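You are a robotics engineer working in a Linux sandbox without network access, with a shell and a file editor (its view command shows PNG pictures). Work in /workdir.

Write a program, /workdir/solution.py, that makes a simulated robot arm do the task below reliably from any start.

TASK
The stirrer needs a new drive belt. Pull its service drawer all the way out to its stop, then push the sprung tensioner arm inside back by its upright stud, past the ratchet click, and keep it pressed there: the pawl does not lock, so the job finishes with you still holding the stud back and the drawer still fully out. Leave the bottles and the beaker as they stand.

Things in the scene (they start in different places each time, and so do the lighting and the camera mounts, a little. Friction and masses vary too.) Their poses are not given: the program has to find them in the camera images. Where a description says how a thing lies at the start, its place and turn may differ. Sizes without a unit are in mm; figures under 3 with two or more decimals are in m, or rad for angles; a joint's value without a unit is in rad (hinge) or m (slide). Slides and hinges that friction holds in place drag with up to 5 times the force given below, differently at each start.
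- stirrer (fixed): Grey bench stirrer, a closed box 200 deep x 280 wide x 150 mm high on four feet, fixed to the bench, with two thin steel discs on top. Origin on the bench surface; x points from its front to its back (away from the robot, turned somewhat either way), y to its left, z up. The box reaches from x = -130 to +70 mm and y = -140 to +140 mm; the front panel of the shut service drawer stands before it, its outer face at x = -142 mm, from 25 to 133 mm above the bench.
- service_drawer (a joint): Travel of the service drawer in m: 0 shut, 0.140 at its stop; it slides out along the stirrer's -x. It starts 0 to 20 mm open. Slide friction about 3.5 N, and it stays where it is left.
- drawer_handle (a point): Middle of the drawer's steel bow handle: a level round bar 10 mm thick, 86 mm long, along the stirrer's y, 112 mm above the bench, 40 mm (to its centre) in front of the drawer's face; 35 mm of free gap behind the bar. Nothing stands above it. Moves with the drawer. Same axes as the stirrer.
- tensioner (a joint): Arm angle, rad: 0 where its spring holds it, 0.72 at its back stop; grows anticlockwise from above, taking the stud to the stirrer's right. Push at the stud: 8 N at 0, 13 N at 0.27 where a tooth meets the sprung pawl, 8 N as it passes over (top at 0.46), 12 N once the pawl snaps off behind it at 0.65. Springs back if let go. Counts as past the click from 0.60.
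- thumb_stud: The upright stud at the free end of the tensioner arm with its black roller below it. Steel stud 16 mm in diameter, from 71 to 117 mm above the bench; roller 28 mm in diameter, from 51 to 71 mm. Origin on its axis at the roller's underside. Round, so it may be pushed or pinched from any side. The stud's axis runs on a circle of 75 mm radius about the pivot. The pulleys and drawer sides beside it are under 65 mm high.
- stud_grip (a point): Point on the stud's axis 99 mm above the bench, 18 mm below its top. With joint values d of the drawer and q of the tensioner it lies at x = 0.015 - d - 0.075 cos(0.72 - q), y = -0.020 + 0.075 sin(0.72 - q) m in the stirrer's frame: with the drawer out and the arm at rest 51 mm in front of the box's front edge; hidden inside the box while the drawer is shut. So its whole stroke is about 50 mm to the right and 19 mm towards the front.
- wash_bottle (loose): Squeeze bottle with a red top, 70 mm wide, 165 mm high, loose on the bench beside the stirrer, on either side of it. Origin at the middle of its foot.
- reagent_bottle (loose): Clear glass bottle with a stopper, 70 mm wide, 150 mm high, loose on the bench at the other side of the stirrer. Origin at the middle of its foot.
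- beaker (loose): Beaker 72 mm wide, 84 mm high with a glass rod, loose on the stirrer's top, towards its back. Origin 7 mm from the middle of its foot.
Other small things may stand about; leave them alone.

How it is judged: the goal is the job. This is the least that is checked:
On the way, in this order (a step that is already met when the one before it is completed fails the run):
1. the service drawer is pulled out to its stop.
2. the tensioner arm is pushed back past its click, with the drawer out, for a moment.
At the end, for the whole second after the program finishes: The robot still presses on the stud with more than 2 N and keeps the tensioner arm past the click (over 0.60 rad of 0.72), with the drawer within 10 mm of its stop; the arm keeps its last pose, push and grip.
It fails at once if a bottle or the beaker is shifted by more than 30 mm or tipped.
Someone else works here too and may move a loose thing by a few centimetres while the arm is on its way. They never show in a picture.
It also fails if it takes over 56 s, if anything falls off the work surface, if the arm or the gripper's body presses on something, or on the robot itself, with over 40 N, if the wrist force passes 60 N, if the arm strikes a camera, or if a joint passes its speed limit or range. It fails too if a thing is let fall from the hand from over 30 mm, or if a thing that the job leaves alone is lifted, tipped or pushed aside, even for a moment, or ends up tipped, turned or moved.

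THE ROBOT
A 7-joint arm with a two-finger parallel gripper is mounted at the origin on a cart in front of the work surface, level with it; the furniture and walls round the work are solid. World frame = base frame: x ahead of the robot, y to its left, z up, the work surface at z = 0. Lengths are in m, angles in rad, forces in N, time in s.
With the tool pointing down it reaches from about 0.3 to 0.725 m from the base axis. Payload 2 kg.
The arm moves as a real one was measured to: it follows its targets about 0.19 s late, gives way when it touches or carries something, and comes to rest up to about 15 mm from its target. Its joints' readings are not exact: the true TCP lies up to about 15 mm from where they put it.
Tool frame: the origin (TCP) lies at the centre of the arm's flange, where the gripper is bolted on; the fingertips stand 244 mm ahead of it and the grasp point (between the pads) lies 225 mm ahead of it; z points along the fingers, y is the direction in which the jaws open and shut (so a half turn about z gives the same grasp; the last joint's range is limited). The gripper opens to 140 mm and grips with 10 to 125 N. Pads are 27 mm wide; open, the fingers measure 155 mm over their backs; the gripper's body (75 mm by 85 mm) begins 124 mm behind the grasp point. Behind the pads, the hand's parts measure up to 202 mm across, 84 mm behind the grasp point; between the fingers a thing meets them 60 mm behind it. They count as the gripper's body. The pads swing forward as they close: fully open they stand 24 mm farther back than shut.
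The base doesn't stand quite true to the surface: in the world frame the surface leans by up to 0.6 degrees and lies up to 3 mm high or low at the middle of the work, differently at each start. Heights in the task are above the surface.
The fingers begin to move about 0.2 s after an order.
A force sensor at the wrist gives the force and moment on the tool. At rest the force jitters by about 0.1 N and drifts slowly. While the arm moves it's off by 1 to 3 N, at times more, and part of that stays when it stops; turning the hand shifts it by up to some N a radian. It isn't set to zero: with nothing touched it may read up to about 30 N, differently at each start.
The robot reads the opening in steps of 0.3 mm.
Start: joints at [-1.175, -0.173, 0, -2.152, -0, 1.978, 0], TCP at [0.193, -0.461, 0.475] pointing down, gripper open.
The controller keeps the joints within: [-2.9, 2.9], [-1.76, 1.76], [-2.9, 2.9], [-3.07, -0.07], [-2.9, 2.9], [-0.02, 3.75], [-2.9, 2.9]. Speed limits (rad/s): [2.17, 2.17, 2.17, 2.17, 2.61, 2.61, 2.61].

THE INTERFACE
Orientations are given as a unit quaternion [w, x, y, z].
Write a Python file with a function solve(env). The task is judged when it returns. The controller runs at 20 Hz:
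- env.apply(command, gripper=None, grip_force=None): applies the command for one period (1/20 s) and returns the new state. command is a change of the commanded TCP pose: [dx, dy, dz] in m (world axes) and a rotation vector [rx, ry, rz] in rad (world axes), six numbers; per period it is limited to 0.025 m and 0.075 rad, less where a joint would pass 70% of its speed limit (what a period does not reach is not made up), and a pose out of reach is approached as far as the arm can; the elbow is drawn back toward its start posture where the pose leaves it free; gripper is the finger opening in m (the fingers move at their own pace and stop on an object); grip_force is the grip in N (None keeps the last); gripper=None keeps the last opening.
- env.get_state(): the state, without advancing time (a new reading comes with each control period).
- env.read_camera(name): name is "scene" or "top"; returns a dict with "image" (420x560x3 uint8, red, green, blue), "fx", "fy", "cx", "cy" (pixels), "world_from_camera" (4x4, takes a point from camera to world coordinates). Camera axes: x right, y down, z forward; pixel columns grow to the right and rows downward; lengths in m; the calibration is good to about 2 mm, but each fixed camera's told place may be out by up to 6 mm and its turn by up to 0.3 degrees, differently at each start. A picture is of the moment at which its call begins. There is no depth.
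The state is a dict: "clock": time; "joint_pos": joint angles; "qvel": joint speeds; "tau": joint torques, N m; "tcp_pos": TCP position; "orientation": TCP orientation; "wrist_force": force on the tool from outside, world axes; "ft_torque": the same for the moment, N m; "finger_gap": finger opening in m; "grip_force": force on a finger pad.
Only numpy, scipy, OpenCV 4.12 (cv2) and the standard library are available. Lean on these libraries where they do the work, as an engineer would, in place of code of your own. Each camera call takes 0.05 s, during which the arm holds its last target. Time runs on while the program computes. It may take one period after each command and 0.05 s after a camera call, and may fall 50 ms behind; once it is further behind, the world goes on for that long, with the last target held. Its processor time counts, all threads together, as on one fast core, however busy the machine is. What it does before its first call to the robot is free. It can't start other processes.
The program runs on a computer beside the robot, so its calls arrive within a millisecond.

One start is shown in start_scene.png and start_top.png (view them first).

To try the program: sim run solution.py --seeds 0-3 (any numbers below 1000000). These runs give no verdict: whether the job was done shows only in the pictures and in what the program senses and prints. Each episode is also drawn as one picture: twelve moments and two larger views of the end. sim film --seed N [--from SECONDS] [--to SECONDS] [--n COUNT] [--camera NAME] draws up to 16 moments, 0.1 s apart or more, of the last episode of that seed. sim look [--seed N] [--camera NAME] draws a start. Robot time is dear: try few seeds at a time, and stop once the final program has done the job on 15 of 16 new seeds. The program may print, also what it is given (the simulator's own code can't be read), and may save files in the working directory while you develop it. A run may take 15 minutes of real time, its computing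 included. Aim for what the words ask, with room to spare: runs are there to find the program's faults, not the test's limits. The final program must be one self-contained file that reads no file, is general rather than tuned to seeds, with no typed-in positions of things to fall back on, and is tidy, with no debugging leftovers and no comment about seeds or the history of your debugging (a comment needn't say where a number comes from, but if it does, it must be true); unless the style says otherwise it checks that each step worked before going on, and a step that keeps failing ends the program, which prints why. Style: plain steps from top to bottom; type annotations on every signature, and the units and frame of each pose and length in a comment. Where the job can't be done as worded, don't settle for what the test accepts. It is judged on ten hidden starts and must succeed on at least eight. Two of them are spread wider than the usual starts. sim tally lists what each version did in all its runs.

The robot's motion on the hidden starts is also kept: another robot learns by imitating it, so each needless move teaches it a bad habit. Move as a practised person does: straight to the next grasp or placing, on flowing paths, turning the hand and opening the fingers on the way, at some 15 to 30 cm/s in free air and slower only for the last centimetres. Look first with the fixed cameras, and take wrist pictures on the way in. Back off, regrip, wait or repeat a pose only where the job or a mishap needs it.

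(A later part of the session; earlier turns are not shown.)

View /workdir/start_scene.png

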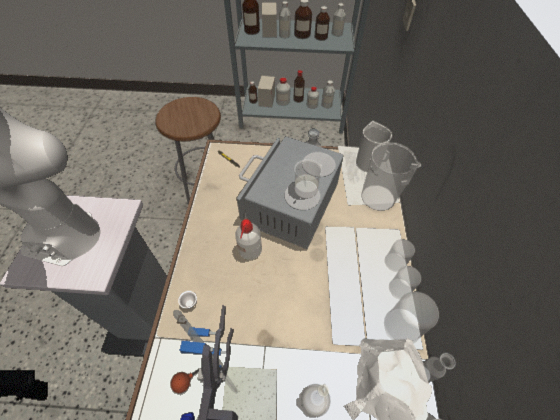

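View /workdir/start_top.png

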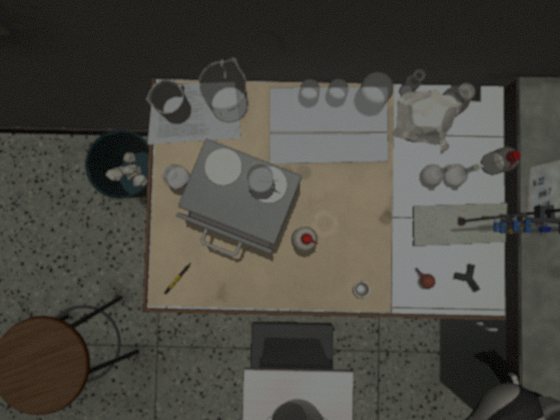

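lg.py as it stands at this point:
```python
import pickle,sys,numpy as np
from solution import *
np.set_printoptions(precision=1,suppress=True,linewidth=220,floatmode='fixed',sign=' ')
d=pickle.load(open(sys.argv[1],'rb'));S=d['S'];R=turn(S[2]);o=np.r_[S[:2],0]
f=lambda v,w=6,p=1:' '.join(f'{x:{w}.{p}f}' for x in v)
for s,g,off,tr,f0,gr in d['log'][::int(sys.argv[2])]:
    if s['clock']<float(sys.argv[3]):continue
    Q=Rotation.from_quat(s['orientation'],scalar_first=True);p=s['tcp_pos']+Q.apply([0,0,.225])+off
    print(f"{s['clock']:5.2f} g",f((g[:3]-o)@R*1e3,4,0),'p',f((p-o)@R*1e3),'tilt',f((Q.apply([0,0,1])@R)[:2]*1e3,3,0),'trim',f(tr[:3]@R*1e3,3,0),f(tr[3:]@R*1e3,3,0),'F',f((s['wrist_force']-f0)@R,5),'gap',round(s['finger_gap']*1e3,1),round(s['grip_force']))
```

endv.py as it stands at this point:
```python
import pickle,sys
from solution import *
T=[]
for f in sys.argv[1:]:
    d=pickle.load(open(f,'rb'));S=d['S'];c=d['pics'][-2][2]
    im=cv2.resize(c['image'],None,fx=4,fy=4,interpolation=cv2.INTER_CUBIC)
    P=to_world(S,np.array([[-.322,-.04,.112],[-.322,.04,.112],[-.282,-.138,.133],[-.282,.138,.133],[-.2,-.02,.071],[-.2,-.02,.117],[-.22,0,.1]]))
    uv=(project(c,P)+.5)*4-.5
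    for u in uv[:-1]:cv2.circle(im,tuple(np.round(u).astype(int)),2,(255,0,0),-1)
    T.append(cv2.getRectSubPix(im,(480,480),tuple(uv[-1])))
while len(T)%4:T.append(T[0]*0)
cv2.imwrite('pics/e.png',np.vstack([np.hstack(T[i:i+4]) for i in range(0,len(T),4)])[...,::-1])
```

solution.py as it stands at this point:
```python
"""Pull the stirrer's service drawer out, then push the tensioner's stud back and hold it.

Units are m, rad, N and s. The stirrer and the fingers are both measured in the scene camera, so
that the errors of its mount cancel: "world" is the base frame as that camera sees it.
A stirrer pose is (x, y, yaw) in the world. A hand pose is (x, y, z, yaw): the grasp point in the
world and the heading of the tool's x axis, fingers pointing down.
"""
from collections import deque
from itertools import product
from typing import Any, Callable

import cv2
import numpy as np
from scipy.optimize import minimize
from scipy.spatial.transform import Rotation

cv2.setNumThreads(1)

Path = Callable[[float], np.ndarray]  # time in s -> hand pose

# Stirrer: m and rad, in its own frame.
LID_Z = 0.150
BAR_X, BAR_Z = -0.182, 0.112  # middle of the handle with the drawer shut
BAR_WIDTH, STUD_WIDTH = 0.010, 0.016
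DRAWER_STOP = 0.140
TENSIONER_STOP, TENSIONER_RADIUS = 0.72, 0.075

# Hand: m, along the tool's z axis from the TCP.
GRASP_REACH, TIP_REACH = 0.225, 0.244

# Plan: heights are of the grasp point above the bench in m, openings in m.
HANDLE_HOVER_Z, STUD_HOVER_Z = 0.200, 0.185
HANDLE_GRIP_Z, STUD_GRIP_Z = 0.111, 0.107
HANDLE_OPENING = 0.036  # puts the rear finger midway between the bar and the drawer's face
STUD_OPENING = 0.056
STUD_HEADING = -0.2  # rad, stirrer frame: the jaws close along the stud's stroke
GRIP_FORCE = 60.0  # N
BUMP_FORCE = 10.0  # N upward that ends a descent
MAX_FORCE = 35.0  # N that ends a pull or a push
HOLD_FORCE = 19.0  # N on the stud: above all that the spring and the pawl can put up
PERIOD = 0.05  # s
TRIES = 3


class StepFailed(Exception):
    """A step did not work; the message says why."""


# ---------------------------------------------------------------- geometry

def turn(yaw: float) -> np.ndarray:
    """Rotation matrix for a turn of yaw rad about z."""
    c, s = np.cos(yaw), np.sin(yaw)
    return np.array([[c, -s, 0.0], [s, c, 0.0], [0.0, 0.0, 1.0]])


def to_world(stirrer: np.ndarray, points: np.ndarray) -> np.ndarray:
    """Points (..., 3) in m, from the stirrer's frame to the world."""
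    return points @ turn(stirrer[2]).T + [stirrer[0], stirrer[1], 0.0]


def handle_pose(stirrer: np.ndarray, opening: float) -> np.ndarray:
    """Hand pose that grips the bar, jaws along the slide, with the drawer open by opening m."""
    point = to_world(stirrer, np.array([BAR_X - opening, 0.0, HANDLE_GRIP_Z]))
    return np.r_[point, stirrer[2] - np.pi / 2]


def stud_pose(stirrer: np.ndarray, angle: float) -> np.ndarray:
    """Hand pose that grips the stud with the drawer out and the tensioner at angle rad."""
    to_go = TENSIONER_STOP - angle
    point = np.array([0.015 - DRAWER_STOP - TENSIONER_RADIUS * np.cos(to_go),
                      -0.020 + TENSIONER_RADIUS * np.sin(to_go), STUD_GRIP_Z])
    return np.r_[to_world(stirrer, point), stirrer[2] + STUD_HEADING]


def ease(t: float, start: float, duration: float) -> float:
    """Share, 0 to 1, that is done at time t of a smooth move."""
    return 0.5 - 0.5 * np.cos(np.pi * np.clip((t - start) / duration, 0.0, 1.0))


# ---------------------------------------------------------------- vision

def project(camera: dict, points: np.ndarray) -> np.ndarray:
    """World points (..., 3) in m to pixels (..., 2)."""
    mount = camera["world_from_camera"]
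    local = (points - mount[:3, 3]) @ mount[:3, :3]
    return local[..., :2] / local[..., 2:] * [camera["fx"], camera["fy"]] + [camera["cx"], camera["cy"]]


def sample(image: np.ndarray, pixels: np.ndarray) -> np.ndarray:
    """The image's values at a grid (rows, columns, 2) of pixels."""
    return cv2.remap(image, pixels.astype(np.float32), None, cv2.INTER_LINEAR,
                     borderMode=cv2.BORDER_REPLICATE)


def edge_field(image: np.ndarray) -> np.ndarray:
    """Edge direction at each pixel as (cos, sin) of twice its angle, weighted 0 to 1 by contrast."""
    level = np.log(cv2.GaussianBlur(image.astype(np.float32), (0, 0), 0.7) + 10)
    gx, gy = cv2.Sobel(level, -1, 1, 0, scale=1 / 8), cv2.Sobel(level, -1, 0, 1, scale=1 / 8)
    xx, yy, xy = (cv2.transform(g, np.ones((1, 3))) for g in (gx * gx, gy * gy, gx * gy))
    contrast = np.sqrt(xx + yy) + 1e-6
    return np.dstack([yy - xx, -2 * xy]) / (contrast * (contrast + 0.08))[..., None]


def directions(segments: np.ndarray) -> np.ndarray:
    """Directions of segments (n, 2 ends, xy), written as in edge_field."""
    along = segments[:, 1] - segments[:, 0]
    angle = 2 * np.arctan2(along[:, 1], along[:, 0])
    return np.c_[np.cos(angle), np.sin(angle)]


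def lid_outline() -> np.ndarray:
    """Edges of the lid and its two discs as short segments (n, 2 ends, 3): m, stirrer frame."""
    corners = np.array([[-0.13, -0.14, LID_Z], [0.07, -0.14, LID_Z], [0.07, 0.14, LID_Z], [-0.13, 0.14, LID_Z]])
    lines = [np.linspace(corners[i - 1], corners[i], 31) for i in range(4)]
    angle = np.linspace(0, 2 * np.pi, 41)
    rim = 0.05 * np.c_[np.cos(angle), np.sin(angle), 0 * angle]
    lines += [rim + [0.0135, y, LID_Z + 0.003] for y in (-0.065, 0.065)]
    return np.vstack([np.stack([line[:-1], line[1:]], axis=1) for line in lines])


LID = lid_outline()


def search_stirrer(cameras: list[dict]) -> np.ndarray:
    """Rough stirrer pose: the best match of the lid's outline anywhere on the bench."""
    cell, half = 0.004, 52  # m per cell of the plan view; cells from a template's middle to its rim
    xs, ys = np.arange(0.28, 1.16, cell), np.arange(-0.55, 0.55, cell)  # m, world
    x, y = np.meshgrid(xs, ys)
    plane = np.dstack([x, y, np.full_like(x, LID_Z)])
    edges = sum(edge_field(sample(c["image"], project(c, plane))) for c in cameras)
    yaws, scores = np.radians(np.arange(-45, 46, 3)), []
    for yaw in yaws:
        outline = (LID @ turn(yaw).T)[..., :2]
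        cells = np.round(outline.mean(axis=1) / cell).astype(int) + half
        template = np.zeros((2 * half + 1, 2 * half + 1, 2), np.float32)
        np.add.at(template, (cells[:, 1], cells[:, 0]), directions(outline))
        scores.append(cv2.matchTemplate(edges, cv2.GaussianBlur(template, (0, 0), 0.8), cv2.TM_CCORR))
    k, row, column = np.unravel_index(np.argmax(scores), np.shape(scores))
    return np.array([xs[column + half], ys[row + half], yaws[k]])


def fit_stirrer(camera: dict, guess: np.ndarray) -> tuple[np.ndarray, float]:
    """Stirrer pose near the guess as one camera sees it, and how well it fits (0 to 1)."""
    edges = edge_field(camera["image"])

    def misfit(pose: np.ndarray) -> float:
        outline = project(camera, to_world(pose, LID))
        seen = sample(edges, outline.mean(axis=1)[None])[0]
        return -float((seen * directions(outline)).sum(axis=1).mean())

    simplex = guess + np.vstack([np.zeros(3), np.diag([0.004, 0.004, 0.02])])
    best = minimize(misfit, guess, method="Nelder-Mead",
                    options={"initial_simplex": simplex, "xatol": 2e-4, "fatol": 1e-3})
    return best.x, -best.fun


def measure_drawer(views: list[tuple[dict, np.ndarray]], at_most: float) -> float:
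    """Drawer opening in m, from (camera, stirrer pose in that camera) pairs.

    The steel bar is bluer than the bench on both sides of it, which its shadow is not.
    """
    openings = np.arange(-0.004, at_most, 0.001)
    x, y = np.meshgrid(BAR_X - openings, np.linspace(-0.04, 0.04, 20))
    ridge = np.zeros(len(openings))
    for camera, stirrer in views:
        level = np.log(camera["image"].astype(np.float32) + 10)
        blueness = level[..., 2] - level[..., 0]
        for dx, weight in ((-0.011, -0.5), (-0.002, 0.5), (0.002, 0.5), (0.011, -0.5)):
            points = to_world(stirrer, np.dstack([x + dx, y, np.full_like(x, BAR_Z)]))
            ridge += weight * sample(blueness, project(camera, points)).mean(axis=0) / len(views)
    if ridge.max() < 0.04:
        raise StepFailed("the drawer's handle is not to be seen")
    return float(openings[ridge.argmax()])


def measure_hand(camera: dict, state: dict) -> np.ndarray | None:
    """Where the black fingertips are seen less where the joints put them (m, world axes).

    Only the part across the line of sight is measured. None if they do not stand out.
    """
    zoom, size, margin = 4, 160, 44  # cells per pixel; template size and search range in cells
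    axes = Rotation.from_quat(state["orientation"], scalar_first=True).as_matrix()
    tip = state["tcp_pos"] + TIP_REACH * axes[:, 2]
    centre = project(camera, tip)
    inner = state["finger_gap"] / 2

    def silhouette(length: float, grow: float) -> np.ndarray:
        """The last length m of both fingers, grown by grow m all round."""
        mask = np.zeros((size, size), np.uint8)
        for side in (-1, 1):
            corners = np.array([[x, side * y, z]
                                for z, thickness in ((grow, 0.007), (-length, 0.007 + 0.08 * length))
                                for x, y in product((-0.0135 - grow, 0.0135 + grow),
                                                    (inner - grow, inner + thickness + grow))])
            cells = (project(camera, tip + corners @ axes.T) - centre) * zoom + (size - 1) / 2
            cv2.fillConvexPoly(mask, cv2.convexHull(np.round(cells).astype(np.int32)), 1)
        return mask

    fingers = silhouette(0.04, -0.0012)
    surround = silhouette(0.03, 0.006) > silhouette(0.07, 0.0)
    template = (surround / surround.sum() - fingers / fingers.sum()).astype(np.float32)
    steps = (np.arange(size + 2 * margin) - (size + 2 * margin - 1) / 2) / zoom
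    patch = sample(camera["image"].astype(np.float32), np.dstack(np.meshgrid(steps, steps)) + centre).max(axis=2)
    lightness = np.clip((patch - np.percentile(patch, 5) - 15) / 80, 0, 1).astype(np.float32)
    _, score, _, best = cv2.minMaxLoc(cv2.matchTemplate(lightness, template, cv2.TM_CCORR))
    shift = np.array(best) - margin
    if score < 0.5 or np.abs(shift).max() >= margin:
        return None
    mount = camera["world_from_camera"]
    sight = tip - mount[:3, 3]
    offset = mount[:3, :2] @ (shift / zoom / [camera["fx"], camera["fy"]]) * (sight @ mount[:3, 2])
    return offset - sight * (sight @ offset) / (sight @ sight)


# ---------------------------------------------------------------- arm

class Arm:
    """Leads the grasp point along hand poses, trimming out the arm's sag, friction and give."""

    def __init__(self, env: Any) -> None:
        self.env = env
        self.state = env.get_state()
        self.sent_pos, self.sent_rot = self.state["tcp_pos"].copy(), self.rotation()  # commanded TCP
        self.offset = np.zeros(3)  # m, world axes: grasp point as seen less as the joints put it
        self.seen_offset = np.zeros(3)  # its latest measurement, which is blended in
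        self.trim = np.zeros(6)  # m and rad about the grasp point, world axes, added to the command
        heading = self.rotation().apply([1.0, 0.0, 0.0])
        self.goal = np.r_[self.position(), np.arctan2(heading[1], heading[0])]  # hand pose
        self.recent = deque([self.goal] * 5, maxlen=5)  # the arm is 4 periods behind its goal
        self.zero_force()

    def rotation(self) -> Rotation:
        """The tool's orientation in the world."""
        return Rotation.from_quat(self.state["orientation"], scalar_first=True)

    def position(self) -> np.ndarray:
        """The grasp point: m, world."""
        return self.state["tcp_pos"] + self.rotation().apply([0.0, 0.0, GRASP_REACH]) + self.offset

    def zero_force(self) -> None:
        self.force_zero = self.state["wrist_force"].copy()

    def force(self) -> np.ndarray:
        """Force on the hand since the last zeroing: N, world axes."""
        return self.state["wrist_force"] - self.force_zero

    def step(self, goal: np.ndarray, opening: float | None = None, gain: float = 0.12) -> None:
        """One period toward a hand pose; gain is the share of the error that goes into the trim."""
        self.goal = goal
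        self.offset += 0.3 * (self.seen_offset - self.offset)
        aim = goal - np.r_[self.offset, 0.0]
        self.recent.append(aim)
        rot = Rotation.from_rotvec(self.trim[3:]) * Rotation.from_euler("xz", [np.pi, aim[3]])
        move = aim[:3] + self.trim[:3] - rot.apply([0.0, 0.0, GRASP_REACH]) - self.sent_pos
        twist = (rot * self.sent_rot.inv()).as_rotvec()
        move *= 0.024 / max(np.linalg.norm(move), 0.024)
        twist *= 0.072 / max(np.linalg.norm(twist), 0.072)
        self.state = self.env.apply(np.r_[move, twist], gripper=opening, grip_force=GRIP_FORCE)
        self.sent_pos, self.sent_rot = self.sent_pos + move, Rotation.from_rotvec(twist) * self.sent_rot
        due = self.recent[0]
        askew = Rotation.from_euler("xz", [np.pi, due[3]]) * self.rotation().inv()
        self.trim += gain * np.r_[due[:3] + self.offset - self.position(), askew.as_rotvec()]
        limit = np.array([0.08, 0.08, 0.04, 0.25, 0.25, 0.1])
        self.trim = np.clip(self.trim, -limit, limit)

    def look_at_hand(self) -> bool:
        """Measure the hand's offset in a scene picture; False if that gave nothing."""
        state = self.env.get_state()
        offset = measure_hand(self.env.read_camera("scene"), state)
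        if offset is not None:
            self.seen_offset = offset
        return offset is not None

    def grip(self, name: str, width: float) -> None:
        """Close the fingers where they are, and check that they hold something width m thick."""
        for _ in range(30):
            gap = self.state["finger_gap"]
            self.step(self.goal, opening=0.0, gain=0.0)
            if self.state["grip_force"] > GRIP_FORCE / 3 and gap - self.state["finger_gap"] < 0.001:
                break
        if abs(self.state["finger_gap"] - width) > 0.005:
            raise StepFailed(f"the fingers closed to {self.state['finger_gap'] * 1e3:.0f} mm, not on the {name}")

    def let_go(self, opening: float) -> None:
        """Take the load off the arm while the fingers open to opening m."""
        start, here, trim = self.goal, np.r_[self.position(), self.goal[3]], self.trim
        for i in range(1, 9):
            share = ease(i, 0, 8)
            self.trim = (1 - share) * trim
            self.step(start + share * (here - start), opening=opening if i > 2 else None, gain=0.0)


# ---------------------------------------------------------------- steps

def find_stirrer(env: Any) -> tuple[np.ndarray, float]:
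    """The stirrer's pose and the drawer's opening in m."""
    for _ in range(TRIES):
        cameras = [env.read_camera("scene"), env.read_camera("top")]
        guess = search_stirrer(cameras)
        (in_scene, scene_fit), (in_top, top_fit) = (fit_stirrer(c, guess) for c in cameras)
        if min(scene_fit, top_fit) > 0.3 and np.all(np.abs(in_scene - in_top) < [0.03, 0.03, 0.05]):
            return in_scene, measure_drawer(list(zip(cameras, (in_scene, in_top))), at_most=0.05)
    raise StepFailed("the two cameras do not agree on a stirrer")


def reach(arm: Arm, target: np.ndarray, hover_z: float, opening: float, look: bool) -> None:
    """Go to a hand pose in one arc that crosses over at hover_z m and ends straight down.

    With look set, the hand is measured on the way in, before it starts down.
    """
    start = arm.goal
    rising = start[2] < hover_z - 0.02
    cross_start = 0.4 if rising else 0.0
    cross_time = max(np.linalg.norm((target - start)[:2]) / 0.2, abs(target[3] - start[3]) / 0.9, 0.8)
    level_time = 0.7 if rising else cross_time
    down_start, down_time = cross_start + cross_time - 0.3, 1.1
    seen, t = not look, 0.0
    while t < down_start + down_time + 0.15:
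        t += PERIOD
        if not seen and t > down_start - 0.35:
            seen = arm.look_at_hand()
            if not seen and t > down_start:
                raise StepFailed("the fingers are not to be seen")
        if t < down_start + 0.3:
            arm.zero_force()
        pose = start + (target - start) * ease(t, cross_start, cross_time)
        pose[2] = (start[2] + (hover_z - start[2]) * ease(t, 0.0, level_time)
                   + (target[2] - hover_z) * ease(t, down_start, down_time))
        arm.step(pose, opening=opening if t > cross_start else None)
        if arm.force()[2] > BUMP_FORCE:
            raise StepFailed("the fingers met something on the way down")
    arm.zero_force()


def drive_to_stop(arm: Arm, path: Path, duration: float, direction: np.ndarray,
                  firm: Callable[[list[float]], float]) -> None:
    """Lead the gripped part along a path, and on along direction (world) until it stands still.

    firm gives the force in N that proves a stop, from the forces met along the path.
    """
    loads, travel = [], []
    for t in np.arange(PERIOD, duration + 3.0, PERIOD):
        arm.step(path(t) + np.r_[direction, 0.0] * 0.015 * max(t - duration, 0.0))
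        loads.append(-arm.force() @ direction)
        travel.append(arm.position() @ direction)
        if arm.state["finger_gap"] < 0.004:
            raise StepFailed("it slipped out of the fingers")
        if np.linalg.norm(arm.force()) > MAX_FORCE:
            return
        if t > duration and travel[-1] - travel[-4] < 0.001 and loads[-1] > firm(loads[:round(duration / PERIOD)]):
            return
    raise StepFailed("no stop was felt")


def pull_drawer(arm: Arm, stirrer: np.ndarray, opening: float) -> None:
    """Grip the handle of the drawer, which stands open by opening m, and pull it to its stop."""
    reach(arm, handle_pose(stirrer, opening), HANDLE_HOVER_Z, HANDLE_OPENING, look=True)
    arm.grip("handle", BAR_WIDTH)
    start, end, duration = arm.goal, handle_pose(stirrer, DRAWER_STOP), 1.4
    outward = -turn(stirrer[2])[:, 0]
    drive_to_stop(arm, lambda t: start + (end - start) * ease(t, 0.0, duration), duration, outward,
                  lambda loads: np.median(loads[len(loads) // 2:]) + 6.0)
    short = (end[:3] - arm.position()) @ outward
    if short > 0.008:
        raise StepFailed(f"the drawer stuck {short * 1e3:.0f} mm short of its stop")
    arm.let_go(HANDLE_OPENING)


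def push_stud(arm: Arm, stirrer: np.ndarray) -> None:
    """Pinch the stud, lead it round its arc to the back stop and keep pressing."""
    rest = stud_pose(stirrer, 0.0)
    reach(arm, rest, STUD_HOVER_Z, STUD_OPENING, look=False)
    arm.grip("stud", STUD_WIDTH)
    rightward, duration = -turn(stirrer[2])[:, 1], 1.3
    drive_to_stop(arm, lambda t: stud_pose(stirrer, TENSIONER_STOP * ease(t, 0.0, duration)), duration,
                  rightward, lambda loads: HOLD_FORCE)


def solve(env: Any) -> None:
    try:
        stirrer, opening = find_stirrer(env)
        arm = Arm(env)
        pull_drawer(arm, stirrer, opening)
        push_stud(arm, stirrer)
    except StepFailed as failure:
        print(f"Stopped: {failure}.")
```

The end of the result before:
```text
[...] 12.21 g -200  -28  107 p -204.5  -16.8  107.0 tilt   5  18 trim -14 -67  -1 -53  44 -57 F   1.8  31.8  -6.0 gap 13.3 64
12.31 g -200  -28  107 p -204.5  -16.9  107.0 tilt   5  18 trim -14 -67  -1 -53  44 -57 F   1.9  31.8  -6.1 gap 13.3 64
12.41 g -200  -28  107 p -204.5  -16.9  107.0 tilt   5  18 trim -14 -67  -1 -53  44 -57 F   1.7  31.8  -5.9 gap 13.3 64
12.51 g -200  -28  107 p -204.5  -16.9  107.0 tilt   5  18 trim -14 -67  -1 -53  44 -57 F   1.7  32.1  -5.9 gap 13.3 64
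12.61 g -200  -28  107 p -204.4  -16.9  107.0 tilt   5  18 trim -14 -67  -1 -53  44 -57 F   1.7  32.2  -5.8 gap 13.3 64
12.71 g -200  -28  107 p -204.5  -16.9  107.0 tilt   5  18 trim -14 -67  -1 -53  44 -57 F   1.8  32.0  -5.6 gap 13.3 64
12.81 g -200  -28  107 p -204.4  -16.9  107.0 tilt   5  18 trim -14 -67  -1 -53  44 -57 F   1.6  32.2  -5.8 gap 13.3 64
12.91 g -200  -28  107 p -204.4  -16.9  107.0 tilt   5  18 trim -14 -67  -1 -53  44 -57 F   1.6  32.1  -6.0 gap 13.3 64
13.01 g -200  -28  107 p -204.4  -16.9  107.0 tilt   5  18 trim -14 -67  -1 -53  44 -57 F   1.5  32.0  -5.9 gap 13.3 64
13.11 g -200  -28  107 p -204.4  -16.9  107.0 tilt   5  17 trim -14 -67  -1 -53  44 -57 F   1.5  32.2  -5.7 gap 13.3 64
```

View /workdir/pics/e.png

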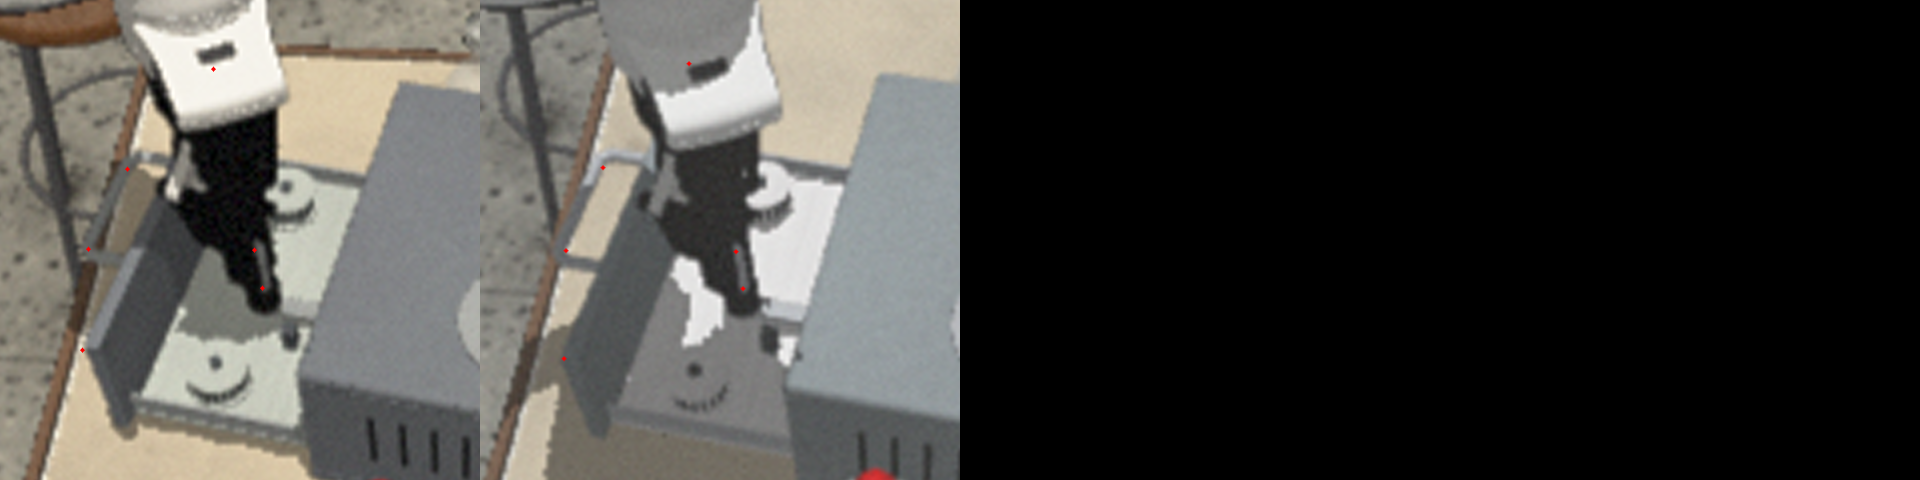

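```bash
cd /workdir; python3 - <<'E'
s=open('solution.py').read()
def rep(a,b):
    global s
    assert s.count(a)==1,a
    s=s.replace(a,b)
rep('''STUD_OPENING = 0.056
STUD_HEADING = -0.2  # rad, stirrer frame: the jaws close along the stud's stroke
GRIP_FORCE = 60.0  # N
BUMP_FORCE = 10.0  # N upward that ends a descent
MAX_FORCE = 35.0  # N that ends a pull or a push
HOLD_FORCE = 19.0  # N on the stud: above all that the spring and the pawl can put up
''','''STUD_OPENING = 0.052
HANDLE_GRIP = 60.0  # N
STUD_GRIP = 20.0  # N: light, as the stud has to turn between the pads
BUMP_FORCE = 12.0  # N that ends a move through free air
MAX_FORCE = 40.0  # N that ends a pull or a push
HOLD_FORCE = 17.0  # N on the stud at its stop, where the spring takes 12 N
''')
rep('''Path = Callable[[float], np.ndarray]  # time in s -> hand pose

''','')
rep('''    """Hand pose that grips the stud with the drawer out and the tensioner at angle rad."""
''','''    """Hand pose that grips the stud with the drawer out and the tensioner at angle rad.

    The jaws close roughly along the stroke, turning half as far as the tensioner to stay clear of
    the box. The hand drifts 6 mm outward on the way, which allows for the stud rolling on the pad
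    and keeps the drawer against its stop.
    """
''')
rep('''    return np.r_[to_world(stirrer, point), stirrer[2] + STUD_HEADING]
''','''    point[0] -= 0.006 * angle / TENSIONER_STOP
    return np.r_[to_world(stirrer, point), stirrer[2] - to_go / 2 - 0.05]
''')
rep('''def measure_drawer(views: list[tuple[dict, np.ndarray]], at_most: float) -> float:
    """Drawer opening in m, from (camera, stirrer pose in that camera) pairs.
''','''def measure_drawer(views: list[tuple[dict, np.ndarray]], near: float) -> float:
    """Drawer opening in m, within 30 mm of near, from (camera, stirrer pose in that camera) pairs.
''')
rep("np.arange(-0.004, at_most, 0.001)","np.arange(max(near - 0.03, -0.004), min(near + 0.03, DRAWER_STOP + 0.004), 0.001)")
s=s[:s.index('# ---------------------------------------------------------------- arm')]+'''# ---------------------------------------------------------------- arm

class Arm:
    """Leads the grasp point along hand poses, trimming out the arm's sag, friction and give."""

    def __init__(self, env: Any) -> None:
        self.env = env
        self.state = env.get_state()
        self.sent_pos, self.sent_rot = self.state["tcp_pos"].copy(), self.rotation()  # commanded TCP, world
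        self.offset = np.zeros(3)  # m, world axes: grasp point as seen less as the joints put it
        self.seen_offset = np.zeros(3)  # its latest measurement, which is blended in
        self.error = np.zeros(6)  # m and rad about the grasp point, world axes
        self.trim = np.zeros(6)  # the same units; added to the command
        self.force_zero = self.state["wrist_force"].copy()  # N, world axes
        heading = self.rotation().apply([1.0, 0.0, 0.0])
        self.goal = np.r_[self.position(), np.arctan2(heading[1], heading[0])]  # hand pose
        self.recent = deque([self.goal] * 5, maxlen=5)  # the arm is 4 periods behind its goal

    def rotation(self) -> Rotation:
        """The tool's orientation in the world."""
        return Rotation.from_quat(self.state["orientation"], scalar_first=True)

    def position(self) -> np.ndarray:
        """The grasp point: m, world."""
        return self.state["tcp_pos"] + self.rotation().apply([0.0, 0.0, GRASP_REACH]) + self.offset

    def force(self) -> np.ndarray:
        """Contact force on the hand: N, world axes."""
        return self.state["wrist_force"] - self.force_zero

    def step(self, goal: np.ndarray, opening: float | None = None, grip: float | None = None,
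             correct: bool = True) -> None:
        """One period toward a hand pose (opening in m, grip in N); correct updates the trim."""
        self.goal = goal
        self.offset += 0.3 * (self.seen_offset - self.offset)
        aim = goal - np.r_[self.offset, 0.0]
        self.recent.append(aim)
        rot = Rotation.from_rotvec(self.trim[3:]) * Rotation.from_euler("xz", [np.pi, aim[3]])
        move = aim[:3] + self.trim[:3] - rot.apply([0.0, 0.0, GRASP_REACH]) - self.sent_pos
        twist = (rot * self.sent_rot.inv()).as_rotvec()
        move *= 0.024 / max(np.linalg.norm(move), 0.024)
        twist *= 0.072 / max(np.linalg.norm(twist), 0.072)
        self.state = self.env.apply(np.r_[move, twist], gripper=opening, grip_force=grip)
        self.sent_pos, self.sent_rot = self.sent_pos + move, Rotation.from_rotvec(twist) * self.sent_rot

        due = self.recent[0]
        askew = Rotation.from_euler("xz", [np.pi, due[3]]) * self.rotation().inv()
        error = np.r_[due[:3] + self.offset - self.position(), askew.as_rotvec()]
        if correct:
            limit = np.array([0.1, 0.1, 0.04, 0.25, 0.25, 0.1])
            self.trim = np.clip(self.trim + 0.12 * error + 0.4 * (error - self.error), -limit, limit)
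        self.error = error

    def glide(self, target: np.ndarray, duration: float) -> None:
        """Move straight to a hand pose in duration s."""
        start = self.goal
        for t in np.arange(PERIOD, duration + 4 * PERIOD, PERIOD):
            self.step(start + (target - start) * ease(t, 0.0, duration))

    def look_at_hand(self) -> bool:
        """Measure the hand's offset in a scene picture; False if that gave nothing."""
        state = self.env.get_state()
        offset = measure_hand(self.env.read_camera("scene"), state)
        if offset is not None:
            self.seen_offset = offset
        return offset is not None

    def grip(self, name: str, width: float, force: float) -> None:
        """Close the fingers with force N, and check that they hold something width m thick."""
        for _ in range(30):
            gap = self.state["finger_gap"]
            self.step(self.goal, opening=0.0, grip=force, correct=False)
            if self.state["grip_force"] > force / 2 and gap - self.state["finger_gap"] < 0.001:
                break
        if abs(self.state["finger_gap"] - width) > 0.005:
            raise StepFailed(f"the fingers closed to {self.state['finger_gap'] * 1e3:.0f} mm, not on the {name}")

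    def let_go(self, opening: float) -> None:
        """Take the load off the arm while the fingers open to opening m."""
        start, here, trim = self.goal, np.r_[self.position(), self.goal[3]], self.trim
        for i in range(1, 8):
            share = ease(i, 0, 6)
            self.trim = (1 - share) * trim
            self.step(start + share * (here - start), opening=opening, correct=False)

    def back_off(self, opening: float, height: float) -> None:
        """After a mishap, let go and lift the grasp point straight up to height m."""
        self.let_go(opening)
        self.glide(np.r_[self.goal[:2], max(height, self.goal[2]), self.goal[3]], 0.7)


def reach(arm: Arm, target: np.ndarray, hover_z: float, opening: float, look: bool) -> None:
    """Go to a hand pose in one arc that crosses over at hover_z m and ends straight down.

    The fingers open to opening m on the way. With look set, the hand is measured before it descends.
    """
    start = arm.goal
    rising = start[2] < hover_z - 0.02
    cross_start = 0.35 if rising else 0.0
    cross_time = max(np.linalg.norm((target - start)[:2]) / 0.2, abs(target[3] - start[3]) / 0.9, 0.8)
    level_time = 0.7 if rising else cross_time
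    down_start, down_time = cross_start + cross_time - 0.3, 1.0
    seen, t = not look, 0.0
    while t < down_start + down_time:
        t += PERIOD
        if not seen and t > down_start - 0.35:
            seen = arm.look_at_hand()
            if not seen and t > down_start:
                raise StepFailed("the fingers are not to be seen")
        pose = start + (target - start) * ease(t, cross_start, cross_time)
        pose[2] = (start[2] + (hover_z - start[2]) * ease(t, 0.0, level_time)
                   + (target[2] - hover_z) * ease(t, down_start, down_time))
        arm.step(pose, opening=opening if t > cross_start else None)
        if np.linalg.norm(arm.force()) > BUMP_FORCE:
            raise StepFailed("the hand met something on its way")
        arm.force_zero += 0.1 * arm.force()  # follow the sensor's drift


def drive_to_stop(arm: Arm, name: str, path: Callable[[float], np.ndarray], duration: float,
                  direction: np.ndarray, firm: float) -> None:
    """Lead the gripped part along a path, and on along direction (world) until it is at its stop.

    path maps the share done, 0 to 1, to a hand pose. The stop is proven when the part stands still
    within 8 mm of the path's end under a load of over firm N and over 3 N more than moved it.
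    """
    loads, to_go, drag = [], [], 0.0
    for t in np.arange(PERIOD, duration + 3.0, PERIOD):
        arm.step(path(ease(t, 0.0, duration)) + np.r_[direction, 0.0] * 0.015 * max(t - duration, 0.0))
        loads.append(-arm.force() @ direction)
        to_go.append((path(1.0)[:3] - arm.position()) @ direction)
        if arm.state["finger_gap"] < 0.004:
            raise StepFailed(f"the {name} slipped out of the fingers")
        overloaded = np.linalg.norm(arm.force()) > MAX_FORCE
        if to_go[-1] > 0.008:
            drag = np.median(loads[-5:])
            if overloaded:
                break
        elif overloaded or (np.ptp(to_go[-4:]) < 0.001 and loads[-1] > max(firm, drag + 3.0)):
            return
    raise StepFailed(f"no stop was felt, with the {name} {to_go[-1] * 1e3:.0f} mm from the end of its stroke")


# ---------------------------------------------------------------- steps

def find_stirrer(env: Any) -> tuple[np.ndarray, float]:
    """The stirrer's pose and the drawer's opening in m."""
    for _ in range(TRIES):
        cameras = [env.read_camera("scene"), env.read_camera("top")]
        guess = search_stirrer(cameras)
        (in_scene, scene_fit), (in_top, top_fit) = (fit_stirrer(c, guess) for c in cameras)
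        if min(scene_fit, top_fit) > 0.3 and np.all(np.abs(in_scene - in_top) < [0.03, 0.03, 0.05]):
            return in_scene, measure_drawer(list(zip(cameras, (in_scene, in_top))), near=0.015)
    raise StepFailed("the two cameras do not agree on a stirrer")


def pull_drawer(arm: Arm, stirrer: np.ndarray, opening: float) -> None:
    """Grip the handle of the drawer, which stands open by opening m, pull it to its stop and let go."""
    outward = -turn(stirrer[2])[:, 0]
    for attempt in range(TRIES):
        try:
            if attempt:
                opening = measure_drawer([(arm.env.read_camera("scene"), stirrer)], near=opening)
            reach(arm, handle_pose(stirrer, opening), HANDLE_HOVER_Z, HANDLE_OPENING, look=True)
            arm.grip("handle", BAR_WIDTH, HANDLE_GRIP)
            start = np.r_[arm.position(), arm.goal[3]]
            stroke = np.r_[outward, 0.0] * ((handle_pose(stirrer, DRAWER_STOP) - start)[:3] @ outward)
            drive_to_stop(arm, "drawer", lambda share: start + share * stroke, 1.3, outward, firm=8.0)
            arm.let_go(HANDLE_OPENING)
            return
        except StepFailed as failure:
            print(f"Pulling the drawer: {failure}.")
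            if arm.position()[2] < LID_Z:
                opening = np.clip((arm.position() - handle_pose(stirrer, 0.0)[:3]) @ outward, 0.0, DRAWER_STOP)
            arm.back_off(HANDLE_OPENING, HANDLE_HOVER_Z)
    raise StepFailed("the drawer could not be pulled out")


def push_stud(arm: Arm, stirrer: np.ndarray) -> None:
    """Pinch the stud, lead it round its arc to the back stop and keep pressing."""
    rest, rightward = stud_pose(stirrer, 0.0), -turn(stirrer[2])[:, 1]
    for attempt in range(TRIES):
        try:
            reach(arm, rest, STUD_HOVER_Z, STUD_OPENING, look=attempt > 0)
            arm.grip("stud", STUD_WIDTH, STUD_GRIP)
            shift = np.r_[arm.position() - rest[:3], 0.0]  # the pinch centres the hand on the stud
            drive_to_stop(arm, "stud", lambda share: stud_pose(stirrer, share * TENSIONER_STOP) + shift, 1.1,
                          rightward, firm=HOLD_FORCE)
            return
        except StepFailed as failure:
            print(f"Pushing the stud: {failure}.")
            if abs(arm.state["finger_gap"] - STUD_WIDTH) < 0.005:
                arm.glide(rest, 0.8)  # ease the spring off before letting go
            arm.back_off(STUD_OPENING, STUD_HOVER_Z)
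    raise StepFailed("the tensioner could not be pushed back")


def solve(env: Any) -> None:
    """Find the stirrer, pull its drawer out, then push the stud back and end holding it."""
    try:
        stirrer, opening = find_stirrer(env)
        arm = Arm(env)
        pull_drawer(arm, stirrer, opening)
        push_stud(arm, stirrer)
    except StepFailed as failure:
        print(f"Stopped: {failure}.")
'''
open('solution.py','w').write(s)
E
rm data/run*; cat solution.py wrap.txt > dev.py; sim run dev.py --seeds 2-5; ls data/run*; python3 lg.py data/run_67[45]*.pkl 2 3;python3 endv.py data/run*
```

View /workdir/pics/e.png

```text
seed 2: ran (13.24 s, 0.14 s of it while the program computed)
  peaks (forces smoothed over 0.04 s; joint_speed as a share of its limit): {'wrist_N': 22.11, 'joint_speed': 0.47}
  printed:
    stirrer [0.718 0.011 0.115] 0.014 off [-4.3  8.4  6. ] t 10.84 [-204.2  -22.4  105.7] [ 8.7 18.4 -4.3] 0.0149
    after 1 s [-204.3  -22.5  105.7] [ 9.3 20.  -4.6] 0.0149
seed 3: ran (13.28 s, 0.13 s of it while the program computed)
  peaks (forces smoothed over 0.04 s; joint_speed as a share of its limit): {'wrist_N': 25.1, 'joint_speed': 0.48}
  printed:
    stirrer [ 0.747 -0.026  0.045] 0.012 off [-1.5  5.8  3.4] t 10.88 [-202.2  -17.9  105.9] [ 3.4 19.5 -0. ] 0.0145
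    after 1 s [-202.2  -18.   105.9] [ 3.7 20.5  0. ] 0.0145
seed 4: ran (13.47 s, 0.12 s of it while the program computed)
  peaks (forces smoothed over 0.04 s; joint_speed as a share of its limit): {'wrist_N': 20.73, 'joint_speed': 0.53}
  printed:
    stirrer [ 0.692  0.024 -0.204] 0.021 off [-8.1  3.7  5. ] t 11.07 [-204.   -23.   106.2] [ 3.8 19.2 -1.4] 0.0152
    after 1 s [-204.   -23.1  106.2] [ 3.4 20.8 -1.2] 0.0152
seed 5: ran (13.58 s, 0.13 s of it while the program computed)
  peaks (forces smoothed over 0.04 s; joint_speed as a share of its limit): {'wrist_N': 21.75, 'joint_speed': 0.47}
  printed:
    stirrer [0.675 0.132 0.27 ] 0.01 off [-2.5  4.2  3.6] t 11.18 [-202.9  -21.2  106.1] [ 6.1 17.8 -2.7] 0.0149
    after 1 s [-202.9  -21.4  106.1] [ 6.6 19.5 -2.8] 0.0149
seed 2 drawn, picture: /workdir/pics/film_21_2.png
seed 3 drawn, picture: /workdir/pics/film_21_3.png
seed 4 drawn, picture: /workdir/pics/film_21_4.png
seed 5 drawn, picture: /workdir/pics/film_21_5.png
4 run
data/run_675_132.pkl
data/run_691_24.pkl
data/run_718_11.pkl
data/run_747_-25.pkl
 3.03 g -205  -13  202 p -230.2  -36.1  205.1 tilt   5   9 trim   5  -4  -2  -0  -4 -12 F   0.4  -1.5  -0.6 gap 36.0 0
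 3.13 g -199   -7  200 p -219.6  -26.8  203.0 tilt   2   7 trim   7  -1  -2  -1  -4 -11 F  -0.8  -1.3   0.4 gap 36.0 0
 3.23 g -194   -2  195 p -209.0  -16.0  201.4 tilt   1   5 trim   8  -1  -1  -2  -5 -10 F   1.0   0.3   1.0 gap 36.0 0
 3.33 g -192   -0  186 p -200.0   -6.6  199.1 tilt   2   4 trim   8  -1  -1  -2  -4 -10 F  -0.6   0.6   1.5 gap 36.0 0
 3.43 g -192    0  175 p -193.9   -0.7  194.1 tilt   2   3 trim   7  -2  -1  -3  -4 -11 F  -0.8   0.8  -0.2 gap 36.0 0
 3.53 g -192    0  162 p -190.7    1.1  186.6 tilt   1   4 trim   6  -3  -1  -4  -3 -12 F  -0.2   0.6  -0.8 gap 36.0 0
 3.63 g -192    0  148 p -188.2   -0.1  177.0 tilt   1   6 trim   5  -3  -1  -5  -3 -11 F  -0.4   0.6  -0.7 gap 36.0 0
 3.73 g -192    0  135 p -187.3   -2.1  164.1 tilt   1   7 trim   3  -2  -3  -8  -3 -10 F   1.4  -0.1  -1.1 gap 36.0 0
 3.83 g -192    0  123 p -188.1   -2.9  148.8 tilt  -1   7 trim   2  -1  -3 -10  -3  -9 F   0.2  -1.7  -1.8 gap 36.0 0
 3.93 g -192    0  115 p -189.9   -1.9  133.7 tilt  -4   7 trim   2  -0  -2 -11  -5  -8 F  -1.6  -1.2   0.1 gap 36.0 0
 4.03 g -192    0  111 p -191.5   -0.0  121.6 tilt  -6   7 trim   2  -0  -1 -13  -7  -8 F   0.7  -0.7  -0.0 gap 36.0 0
 4.13 g -192    0  111 p -192.2    1.4  113.9 tilt  -7   6 trim   3  -1  -1 -14  -9  -8 F  -0.9   1.3  -1.2 gap 36.0 0
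 4.23 g -192    0  111 p -192.1    1.6  110.8 tilt  -7   6 trim   3  -1  -1 -14  -9  -8 F  -0.5   0.3  -0.3 gap 36.0 0
 4.33 g -192    0  111 p -191.6    1.1  110.6 tilt  -6   5 trim   3  -1  -1 -14  -9  -8 F  -0.3   0.4   0.3 gap 26.2 0
 4.43 g -192    0  111 p -189.0    0.8  111.4 tilt   2   3 trim   3  -1  -1 -14  -9  -8 F  -0.8   0.0  -2.0 gap 7.3 60
 4.53 g -190    1  111 p -189.1    0.8  111.4 tilt   2   3 trim   3  -1  -1 -14  -9  -8 F  -0.5   0.4   1.9 gap 7.3 60
 4.63 g -193    1  111 p -189.1    0.8  111.4 tilt   2   2 trim   2  -1  -1 -15  -9  -9 F   0.2  -0.0   0.6 gap 7.3 60
 4.73 g -201    1  111 p -189.1    0.8  111.3 tilt   1   2 trim   1  -2  -1 -15  -8  -9 F   0.6   0.6   1.3 gap 7.3 60
 4.83 g -211    1  111 p -189.3    0.8  111.3 tilt   2   2 trim   2  -1  -1 -16  -8 -10 F   2.5   0.8   1.6 gap 7.3 60
 4.93 g -225    1  111 p -189.5    0.8  111.3 tilt   8  -1 trim  -2  -1  -1 -16  -6 -10 F   5.7   1.9   0.5 gap 7.3 60
 5.03 g -240    1  111 p -191.8    0.9  111.2 tilt  19  -5 trim  -9  -1  -1 -14   0 -11 F   9.0   2.1   0.9 gap 7.3 60
 5.13 g -256    1  111 p -202.1    0.9  111.2 tilt  20  -7 trim -16  -1  -1 -11   8 -10 F  10.0   1.0   1.3 gap 7.3 61
 5.23 g -271    1  111 p -219.5    0.8  111.2 tilt  14  -6 trim -21  -1  -1 -10  11  -9 F   8.3   1.9   0.9 gap 7.3 61
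 5.33 g -286    1  111 p -240.4    0.7  111.1 tilt   9  -5 trim -24  -1  -1  -9  11  -9 F   8.0   3.1  -1.0 gap 7.3 61
 5.43 g -300    1  111 p -261.8    0.7  111.1 tilt   5  -6 trim -25  -1  -0  -7  11  -8 F   6.0   2.4  -1.2 gap 7.3 61
 5.53 g -310    1  111 p -281.2    0.6  111.0 tilt   5  -8 trim -25  -1  -0  -5  12  -8 F   6.2   3.2  -1.5 gap 7.3 61
 5.63 g -318    1  111 p -297.3    0.6  111.0 tilt   7 -10 trim -25  -1  -0  -2  13  -7 F   4.3   3.3  -0.6 gap 7.3 61
 5.73 g -322    1  111 p -309.5    0.6  111.0 tilt   9 -10 trim -25  -1  -0   1  16  -7 F   5.9   4.3   0.0 gap 7.3 61
 5.83 g -323    1  111 p -318.4    0.6  111.0 tilt   9 -10 trim -24  -1  -0   3  19  -7 F   4.3   3.3   0.1 gap 7.3 61
 5.93 g -324    1  111 p -319.8    0.7  111.0 tilt  16  -9 trim -24  -1  -0   5  23  -6 F  12.6   2.1  -6.6 gap 7.3 61
 6.03 g -326    1  111 p -319.8    0.7  111.0 tilt  16  -6 trim -25  -1   0   6  28  -6 F  15.8   2.2 -12.6 gap 7.3 60
 6.13 g -324    1  111 p -319.9    0.7  111.0 tilt  17  -4 trim -20  -1   0   5  23  -4 F  16.9   1.9 -13.1 gap 7.3 60
 6.23 g -321    1  111 p -319.7    0.7  111.0 tilt  17  -2 trim  -7  -0   0   2   8  -1 F  11.7   1.1  -8.3 gap 7.3 60
 6.33 g -320    1  111 p -322.2    0.9  110.0 tilt  10   0 trim   0   0   0   0   0   0 F  -1.3   0.3  -0.2 gap 29.4 0
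 6.43 g -320    1  112 p -322.0    0.5  109.9 tilt  10   1 trim   0   0   0   0   0   0 F  -0.4   0.5  -0.0 gap 36.0 0
 6.53 g -320    1  119 p -321.2    0.6  110.1 tilt  10   3 trim   1   0   0  -1   2   2 F  -0.0   0.4  -0.6 gap 36.0 0
 6.63 g -320    1  132 p -319.4    0.6  111.7 tilt  12   3 trim   1   0   0  -2   5   2 F  -0.1   0.2  -0.4 gap 36.0 0
 6.73 g -320    1  148 p -318.2    1.1  116.5 tilt   6   5 trim   0  -0   1  -3   8   2 F  -1.1  -0.4   0.2 gap 36.0 0
 6.83 g -318    1  164 p -317.2    1.5  126.1 tilt  -4   8 trim  -1  -0   3  -6   5   0 F   0.1  -0.5  -1.8 gap 36.0 0
 6.93 g -312    2  177 p -315.4    1.3  141.2 tilt  -9   8 trim  -2  -1   5  -8  -0  -2 F  -0.1   0.2  -1.3 gap 36.0 0
 7.03 g -302    4  184 p -311.7    1.2  159.4 tilt  -4   3 trim  -4  -1   6  -9  -2  -5 F   1.2  -0.9   0.4 gap 51.8 0
 7.13 g -289    7  185 p -306.0    2.6  176.2 tilt   7  -2 trim  -6  -1   6  -7   1  -7 F  -2.0  -0.4   2.2 gap 52.1 0
 7.23 g -275   10  185 p -298.5    5.1  187.2 tilt  19  -6 trim  -7  -1   4  -5   8  -7 F  -0.2  -0.2   1.8 gap 52.1 0
 7.33 g -258   13  185 p -290.2    8.2  192.3 tilt  27  -7 trim  -6  -1   2  -2  18  -6 F  -1.6   0.7   1.5 gap 52.1 0
 7.43 g -241   17  185 p -280.2   11.8  193.2 tilt  24  -4 trim  -3  -2  -1  -1  25  -5 F  -0.8  -0.4   1.1 gap 52.1 0
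 7.53 g -225   20  185 p -266.5   15.4  192.0 tilt  16  -1 trim  -0  -2  -3  -2  28  -2 F  -1.4  -0.0   0.6 gap 52.1 0
 7.63 g -210   23  185 p -249.3   18.6  189.9 tilt   8   3 trim   2  -3  -4  -3  28   2 F  -0.8  -0.3  -0.6 gap 52.1 0
 7.73 g -198   26  185 p -230.4   21.4  187.4 tilt   2   5 trim   3  -3  -4  -5  27   6 F   1.4   0.4  -1.1 gap 52.1 0
 7.83 g -189   28  183 p -212.6   23.9  184.6 tilt  -3   5 trim   3  -3  -3  -7  25  11 F  -0.4  -0.1  -1.1 gap 52.1 0
 7.93 g -183   29  177 p -198.0   26.3  181.8 tilt  -6   5 trim   3  -3  -2  -8  22  16 F   1.7  -0.9  -0.6 gap 52.1 0
 8.03 g -181   29  168 p -188.5   28.3  178.2 tilt -10   5 trim   2  -3  -0  -9  19  21 F   1.3   1.1  -0.4 gap 52.1 0
 8.13 g -181   29  157 p -184.9   29.4  173.1 tilt -18   4 trim   2  -3   1 -10  14  26 F   0.1   0.3   0.3 gap 52.1 0
 8.23 g -181   29  145 p -183.3   29.6  166.6 tilt -22   3 trim   4  -3   1 -11   6  28 F  -0.2   0.3  -0.5 gap 52.1 0
 8.33 g -181   29  133 p -179.9   29.2  158.8 tilt -17   2 trim   3  -3  -0 -11   2  24 F   0.0   0.4   1.1 gap 52.1 0
 8.43 g -181   29  122 p -177.8   28.8  147.8 tilt -11   2 trim   1  -3  -2 -11   1  20 F   0.3  -0.5   0.4 gap 52.1 0
 8.53 g -181   29  114 p -178.4   28.6  134.6 tilt  -9   1 trim   0  -2  -2 -11   0  19 F  -0.5   0.3  -0.4 gap 52.1 0
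 8.63 g -181   29  109 p -180.4   28.8  121.8 tilt -10   1 trim   0  -2  -2 -11  -2  17 F  -0.3   1.0  -0.6 gap 52.1 0
 8.73 g -181   29  107 p -182.1   29.0  112.2 tilt -12   1 trim   1  -2  -1 -12  -5  15 F   0.5  -0.7  -0.9 gap 52.1 0
 8.83 g -181   29  107 p -182.6   29.2  107.2 tilt -12   2 trim   1  -2  -0 -12  -7  14 F  -0.6  -0.1   0.1 gap 52.1 0
 8.93 g -181   29  107 p -182.1   29.2  106.3 tilt -10   2 trim   1  -2  -0 -12  -7  14 F  -1.0  -0.3   0.8 gap 52.1 0
 9.03 g -181   29  107 p -181.5   29.2  106.5 tilt  -8   1 trim   1  -2  -0 -12  -7  14 F  -0.9  -0.4   0.1 gap 29.7 0
 9.13 g -181   29  107 p -180.6   31.4  106.7 tilt  -6   2 trim   1  -2  -0 -12  -7  14 F   0.4  -2.4  -1.6 gap 14.9 24
 9.23 g -181   31  107 p -180.6   31.1  106.7 tilt  -6   0 trim   1  -2  -0 -12  -7  14 F  -1.5   1.6   2.0 gap 14.9 24
 9.33 g -182   29  107 p -180.6   31.2  106.7 tilt  -6   0 trim   1  -2  -0 -12  -8  11 F  -1.2   0.5   1.9 gap 14.9 24
 9.43 g -185   26  107 p -180.6   31.1  106.7 tilt  -6   0 trim   1  -3  -0 -12 -10   7 F  -1.3   1.5   2.1 gap 14.9 24
 9.53 g -189   21  107 p -180.7   30.9  106.7 tilt  -6   0 trim   1  -3  -0 -12 -11   7 F  -0.8   3.0   1.9 gap 14.9 24
 9.63 g -194   15  107 p -180.8   30.5  106.7 tilt  -4   0 trim  -1  -4  -0 -12 -12   8 F   0.5   5.7   2.4 gap 14.9 24
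 9.73 g -197    8  107 p -182.2   28.7  106.6 tilt  -1  -0 trim  -3  -7  -0 -12 -12   9 F   1.8   6.6   2.8 gap 14.9 24
 9.83 g -201    1  107 p -185.6   24.1  106.6 tilt   1  -1 trim  -6  -9  -0 -12 -11   9 F   1.0   9.0   2.6 gap 14.9 24
 9.93 g -203   -6  107 p -188.9   18.9  106.5 tilt   4  -1 trim  -8 -12  -0 -12 -10   6 F   3.0  11.5   0.5 gap 14.9 24
10.03 g -204  -12  107 p -191.8   13.7  106.5 tilt   8   1 trim -10 -16  -0 -12  -7   1 F   2.9  11.8   1.1 gap 14.9 24
10.13 g -205  -16  107 p -194.2    8.8  106.4 tilt  10   4 trim -12 -20  -0 -13  -4  -3 F   5.4  14.3   0.3 gap 14.9 24
10.23 g -205  -18  107 p -196.4    3.4  106.3 tilt  10   5 trim -14 -24  -0 -15  -1  -5 F   3.9  14.1   0.7 gap 14.9 24
10.33 g -205  -19  107 p -198.8   -3.2  106.2 tilt   9   5 trim -15 -27   0 -17   1  -5 F   3.0  13.6   0.9 gap 14.9 24
10.43 g -205  -21  107 p -200.9  -10.4  106.2 tilt   9   5 trim -16 -28   0 -18   3  -4 F   3.1  13.1  -0.5 gap 14.9 24
10.53 g -205  -22  107 p -202.0  -15.6  106.1 tilt   8   5 trim -16 -27   0 -19   5  -4 F   4.4  13.6  -0.8 gap 14.9 24
10.63 g -205  -24  107 p -202.2  -16.5  106.1 tilt   8   5 trim -17 -28   0 -21   7  -6 F   4.6  13.5  -1.1 gap 14.9 24
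10.73 g -205  -25  107 p -202.2  -16.6  106.1 tilt   8   5 trim -18 -29   1 -22   9  -8 F   4.7  14.0  -0.8 gap 14.9 24
10.83 g -205  -27  107 p -202.2  -17.0  106.1 tilt   8   5 trim -18 -31   1 -23  11 -10 F   4.7  14.5  -0.9 gap 14.9 24
10.93 g -205  -28  107 p -202.5  -18.5  106.1 tilt   8   5 trim -19 -33   1 -24  13 -10 F   4.4  14.7  -1.1 gap 14.9 24
11.03 g -205  -30  107 p -202.8  -21.0  106.1 tilt   8   5 trim -19 -34   1 -26  15 -11 F   6.1  15.3  -1.7 gap 14.9 24
11.13 g -205  -31  107 p -202.9  -21.2  106.1 tilt   9   6 trim -20 -36   1 -27  17 -11 F   6.0  17.8  -2.4 gap 14.9 24
11.23 g -205  -32  107 p -202.9  -21.3  106.1 tilt   9   6 trim -20 -38   1 -29  19 -12 F   6.3  18.7  -2.7 gap 14.9 24
11.33 g -205  -32  107 p -202.9  -21.3  106.1 tilt   9   6 trim -20 -38   1 -29  19 -12 F   6.6  19.2  -2.8 gap 14.9 24
11.43 g -205  -32  107 p -202.9  -21.3  106.1 tilt   9   6 trim -20 -38   1 -29  19 -12 F   6.0  19.3  -2.7 gap 14.9 24
11.53 g -205  -32  107 p -202.9  -21.4  106.1 tilt   9   6 trim -20 -38   1 -29  19 -12 F   6.6  19.5  -2.6 gap 14.9 24
11.63 g -205  -32  107 p -202.9  -21.4  106.1 tilt   9   6 trim -20 -38   1 -29  19 -12 F   6.8  19.9  -2.9 gap 14.9 24
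11.73 g -205  -32  107 p -202.9  -21.4  106.1 tilt   9   6 trim -20 -38   1 -29  19 -12 F   6.7  19.5  -2.6 gap 14.9 24
11.83 g -205  -32  107 p -202.9  -21.4  106.1 tilt   9   6 trim -20 -38   1 -29  19 -12 F   6.5  19.9  -2.9 gap 14.9 24
11.93 g -205  -32  107 p -202.9  -21.4  106.1 tilt   9   6 trim -20 -38   1 -29  19 -12 F   6.3  19.6  -2.8 gap 14.9 24
12.03 g -205  -32  107 p -202.9  -21.4  106.1 tilt   8   6 trim -20 -38   1 -29  19 -12 F   6.5  19.5  -2.7 gap 14.9 24
12.13 g -205  -32  107 p -202.9  -21.4  106.1 tilt   8   6 trim -20 -38   1 -29  19 -12 F   6.5  19.5  -2.9 gap 14.9 24
```

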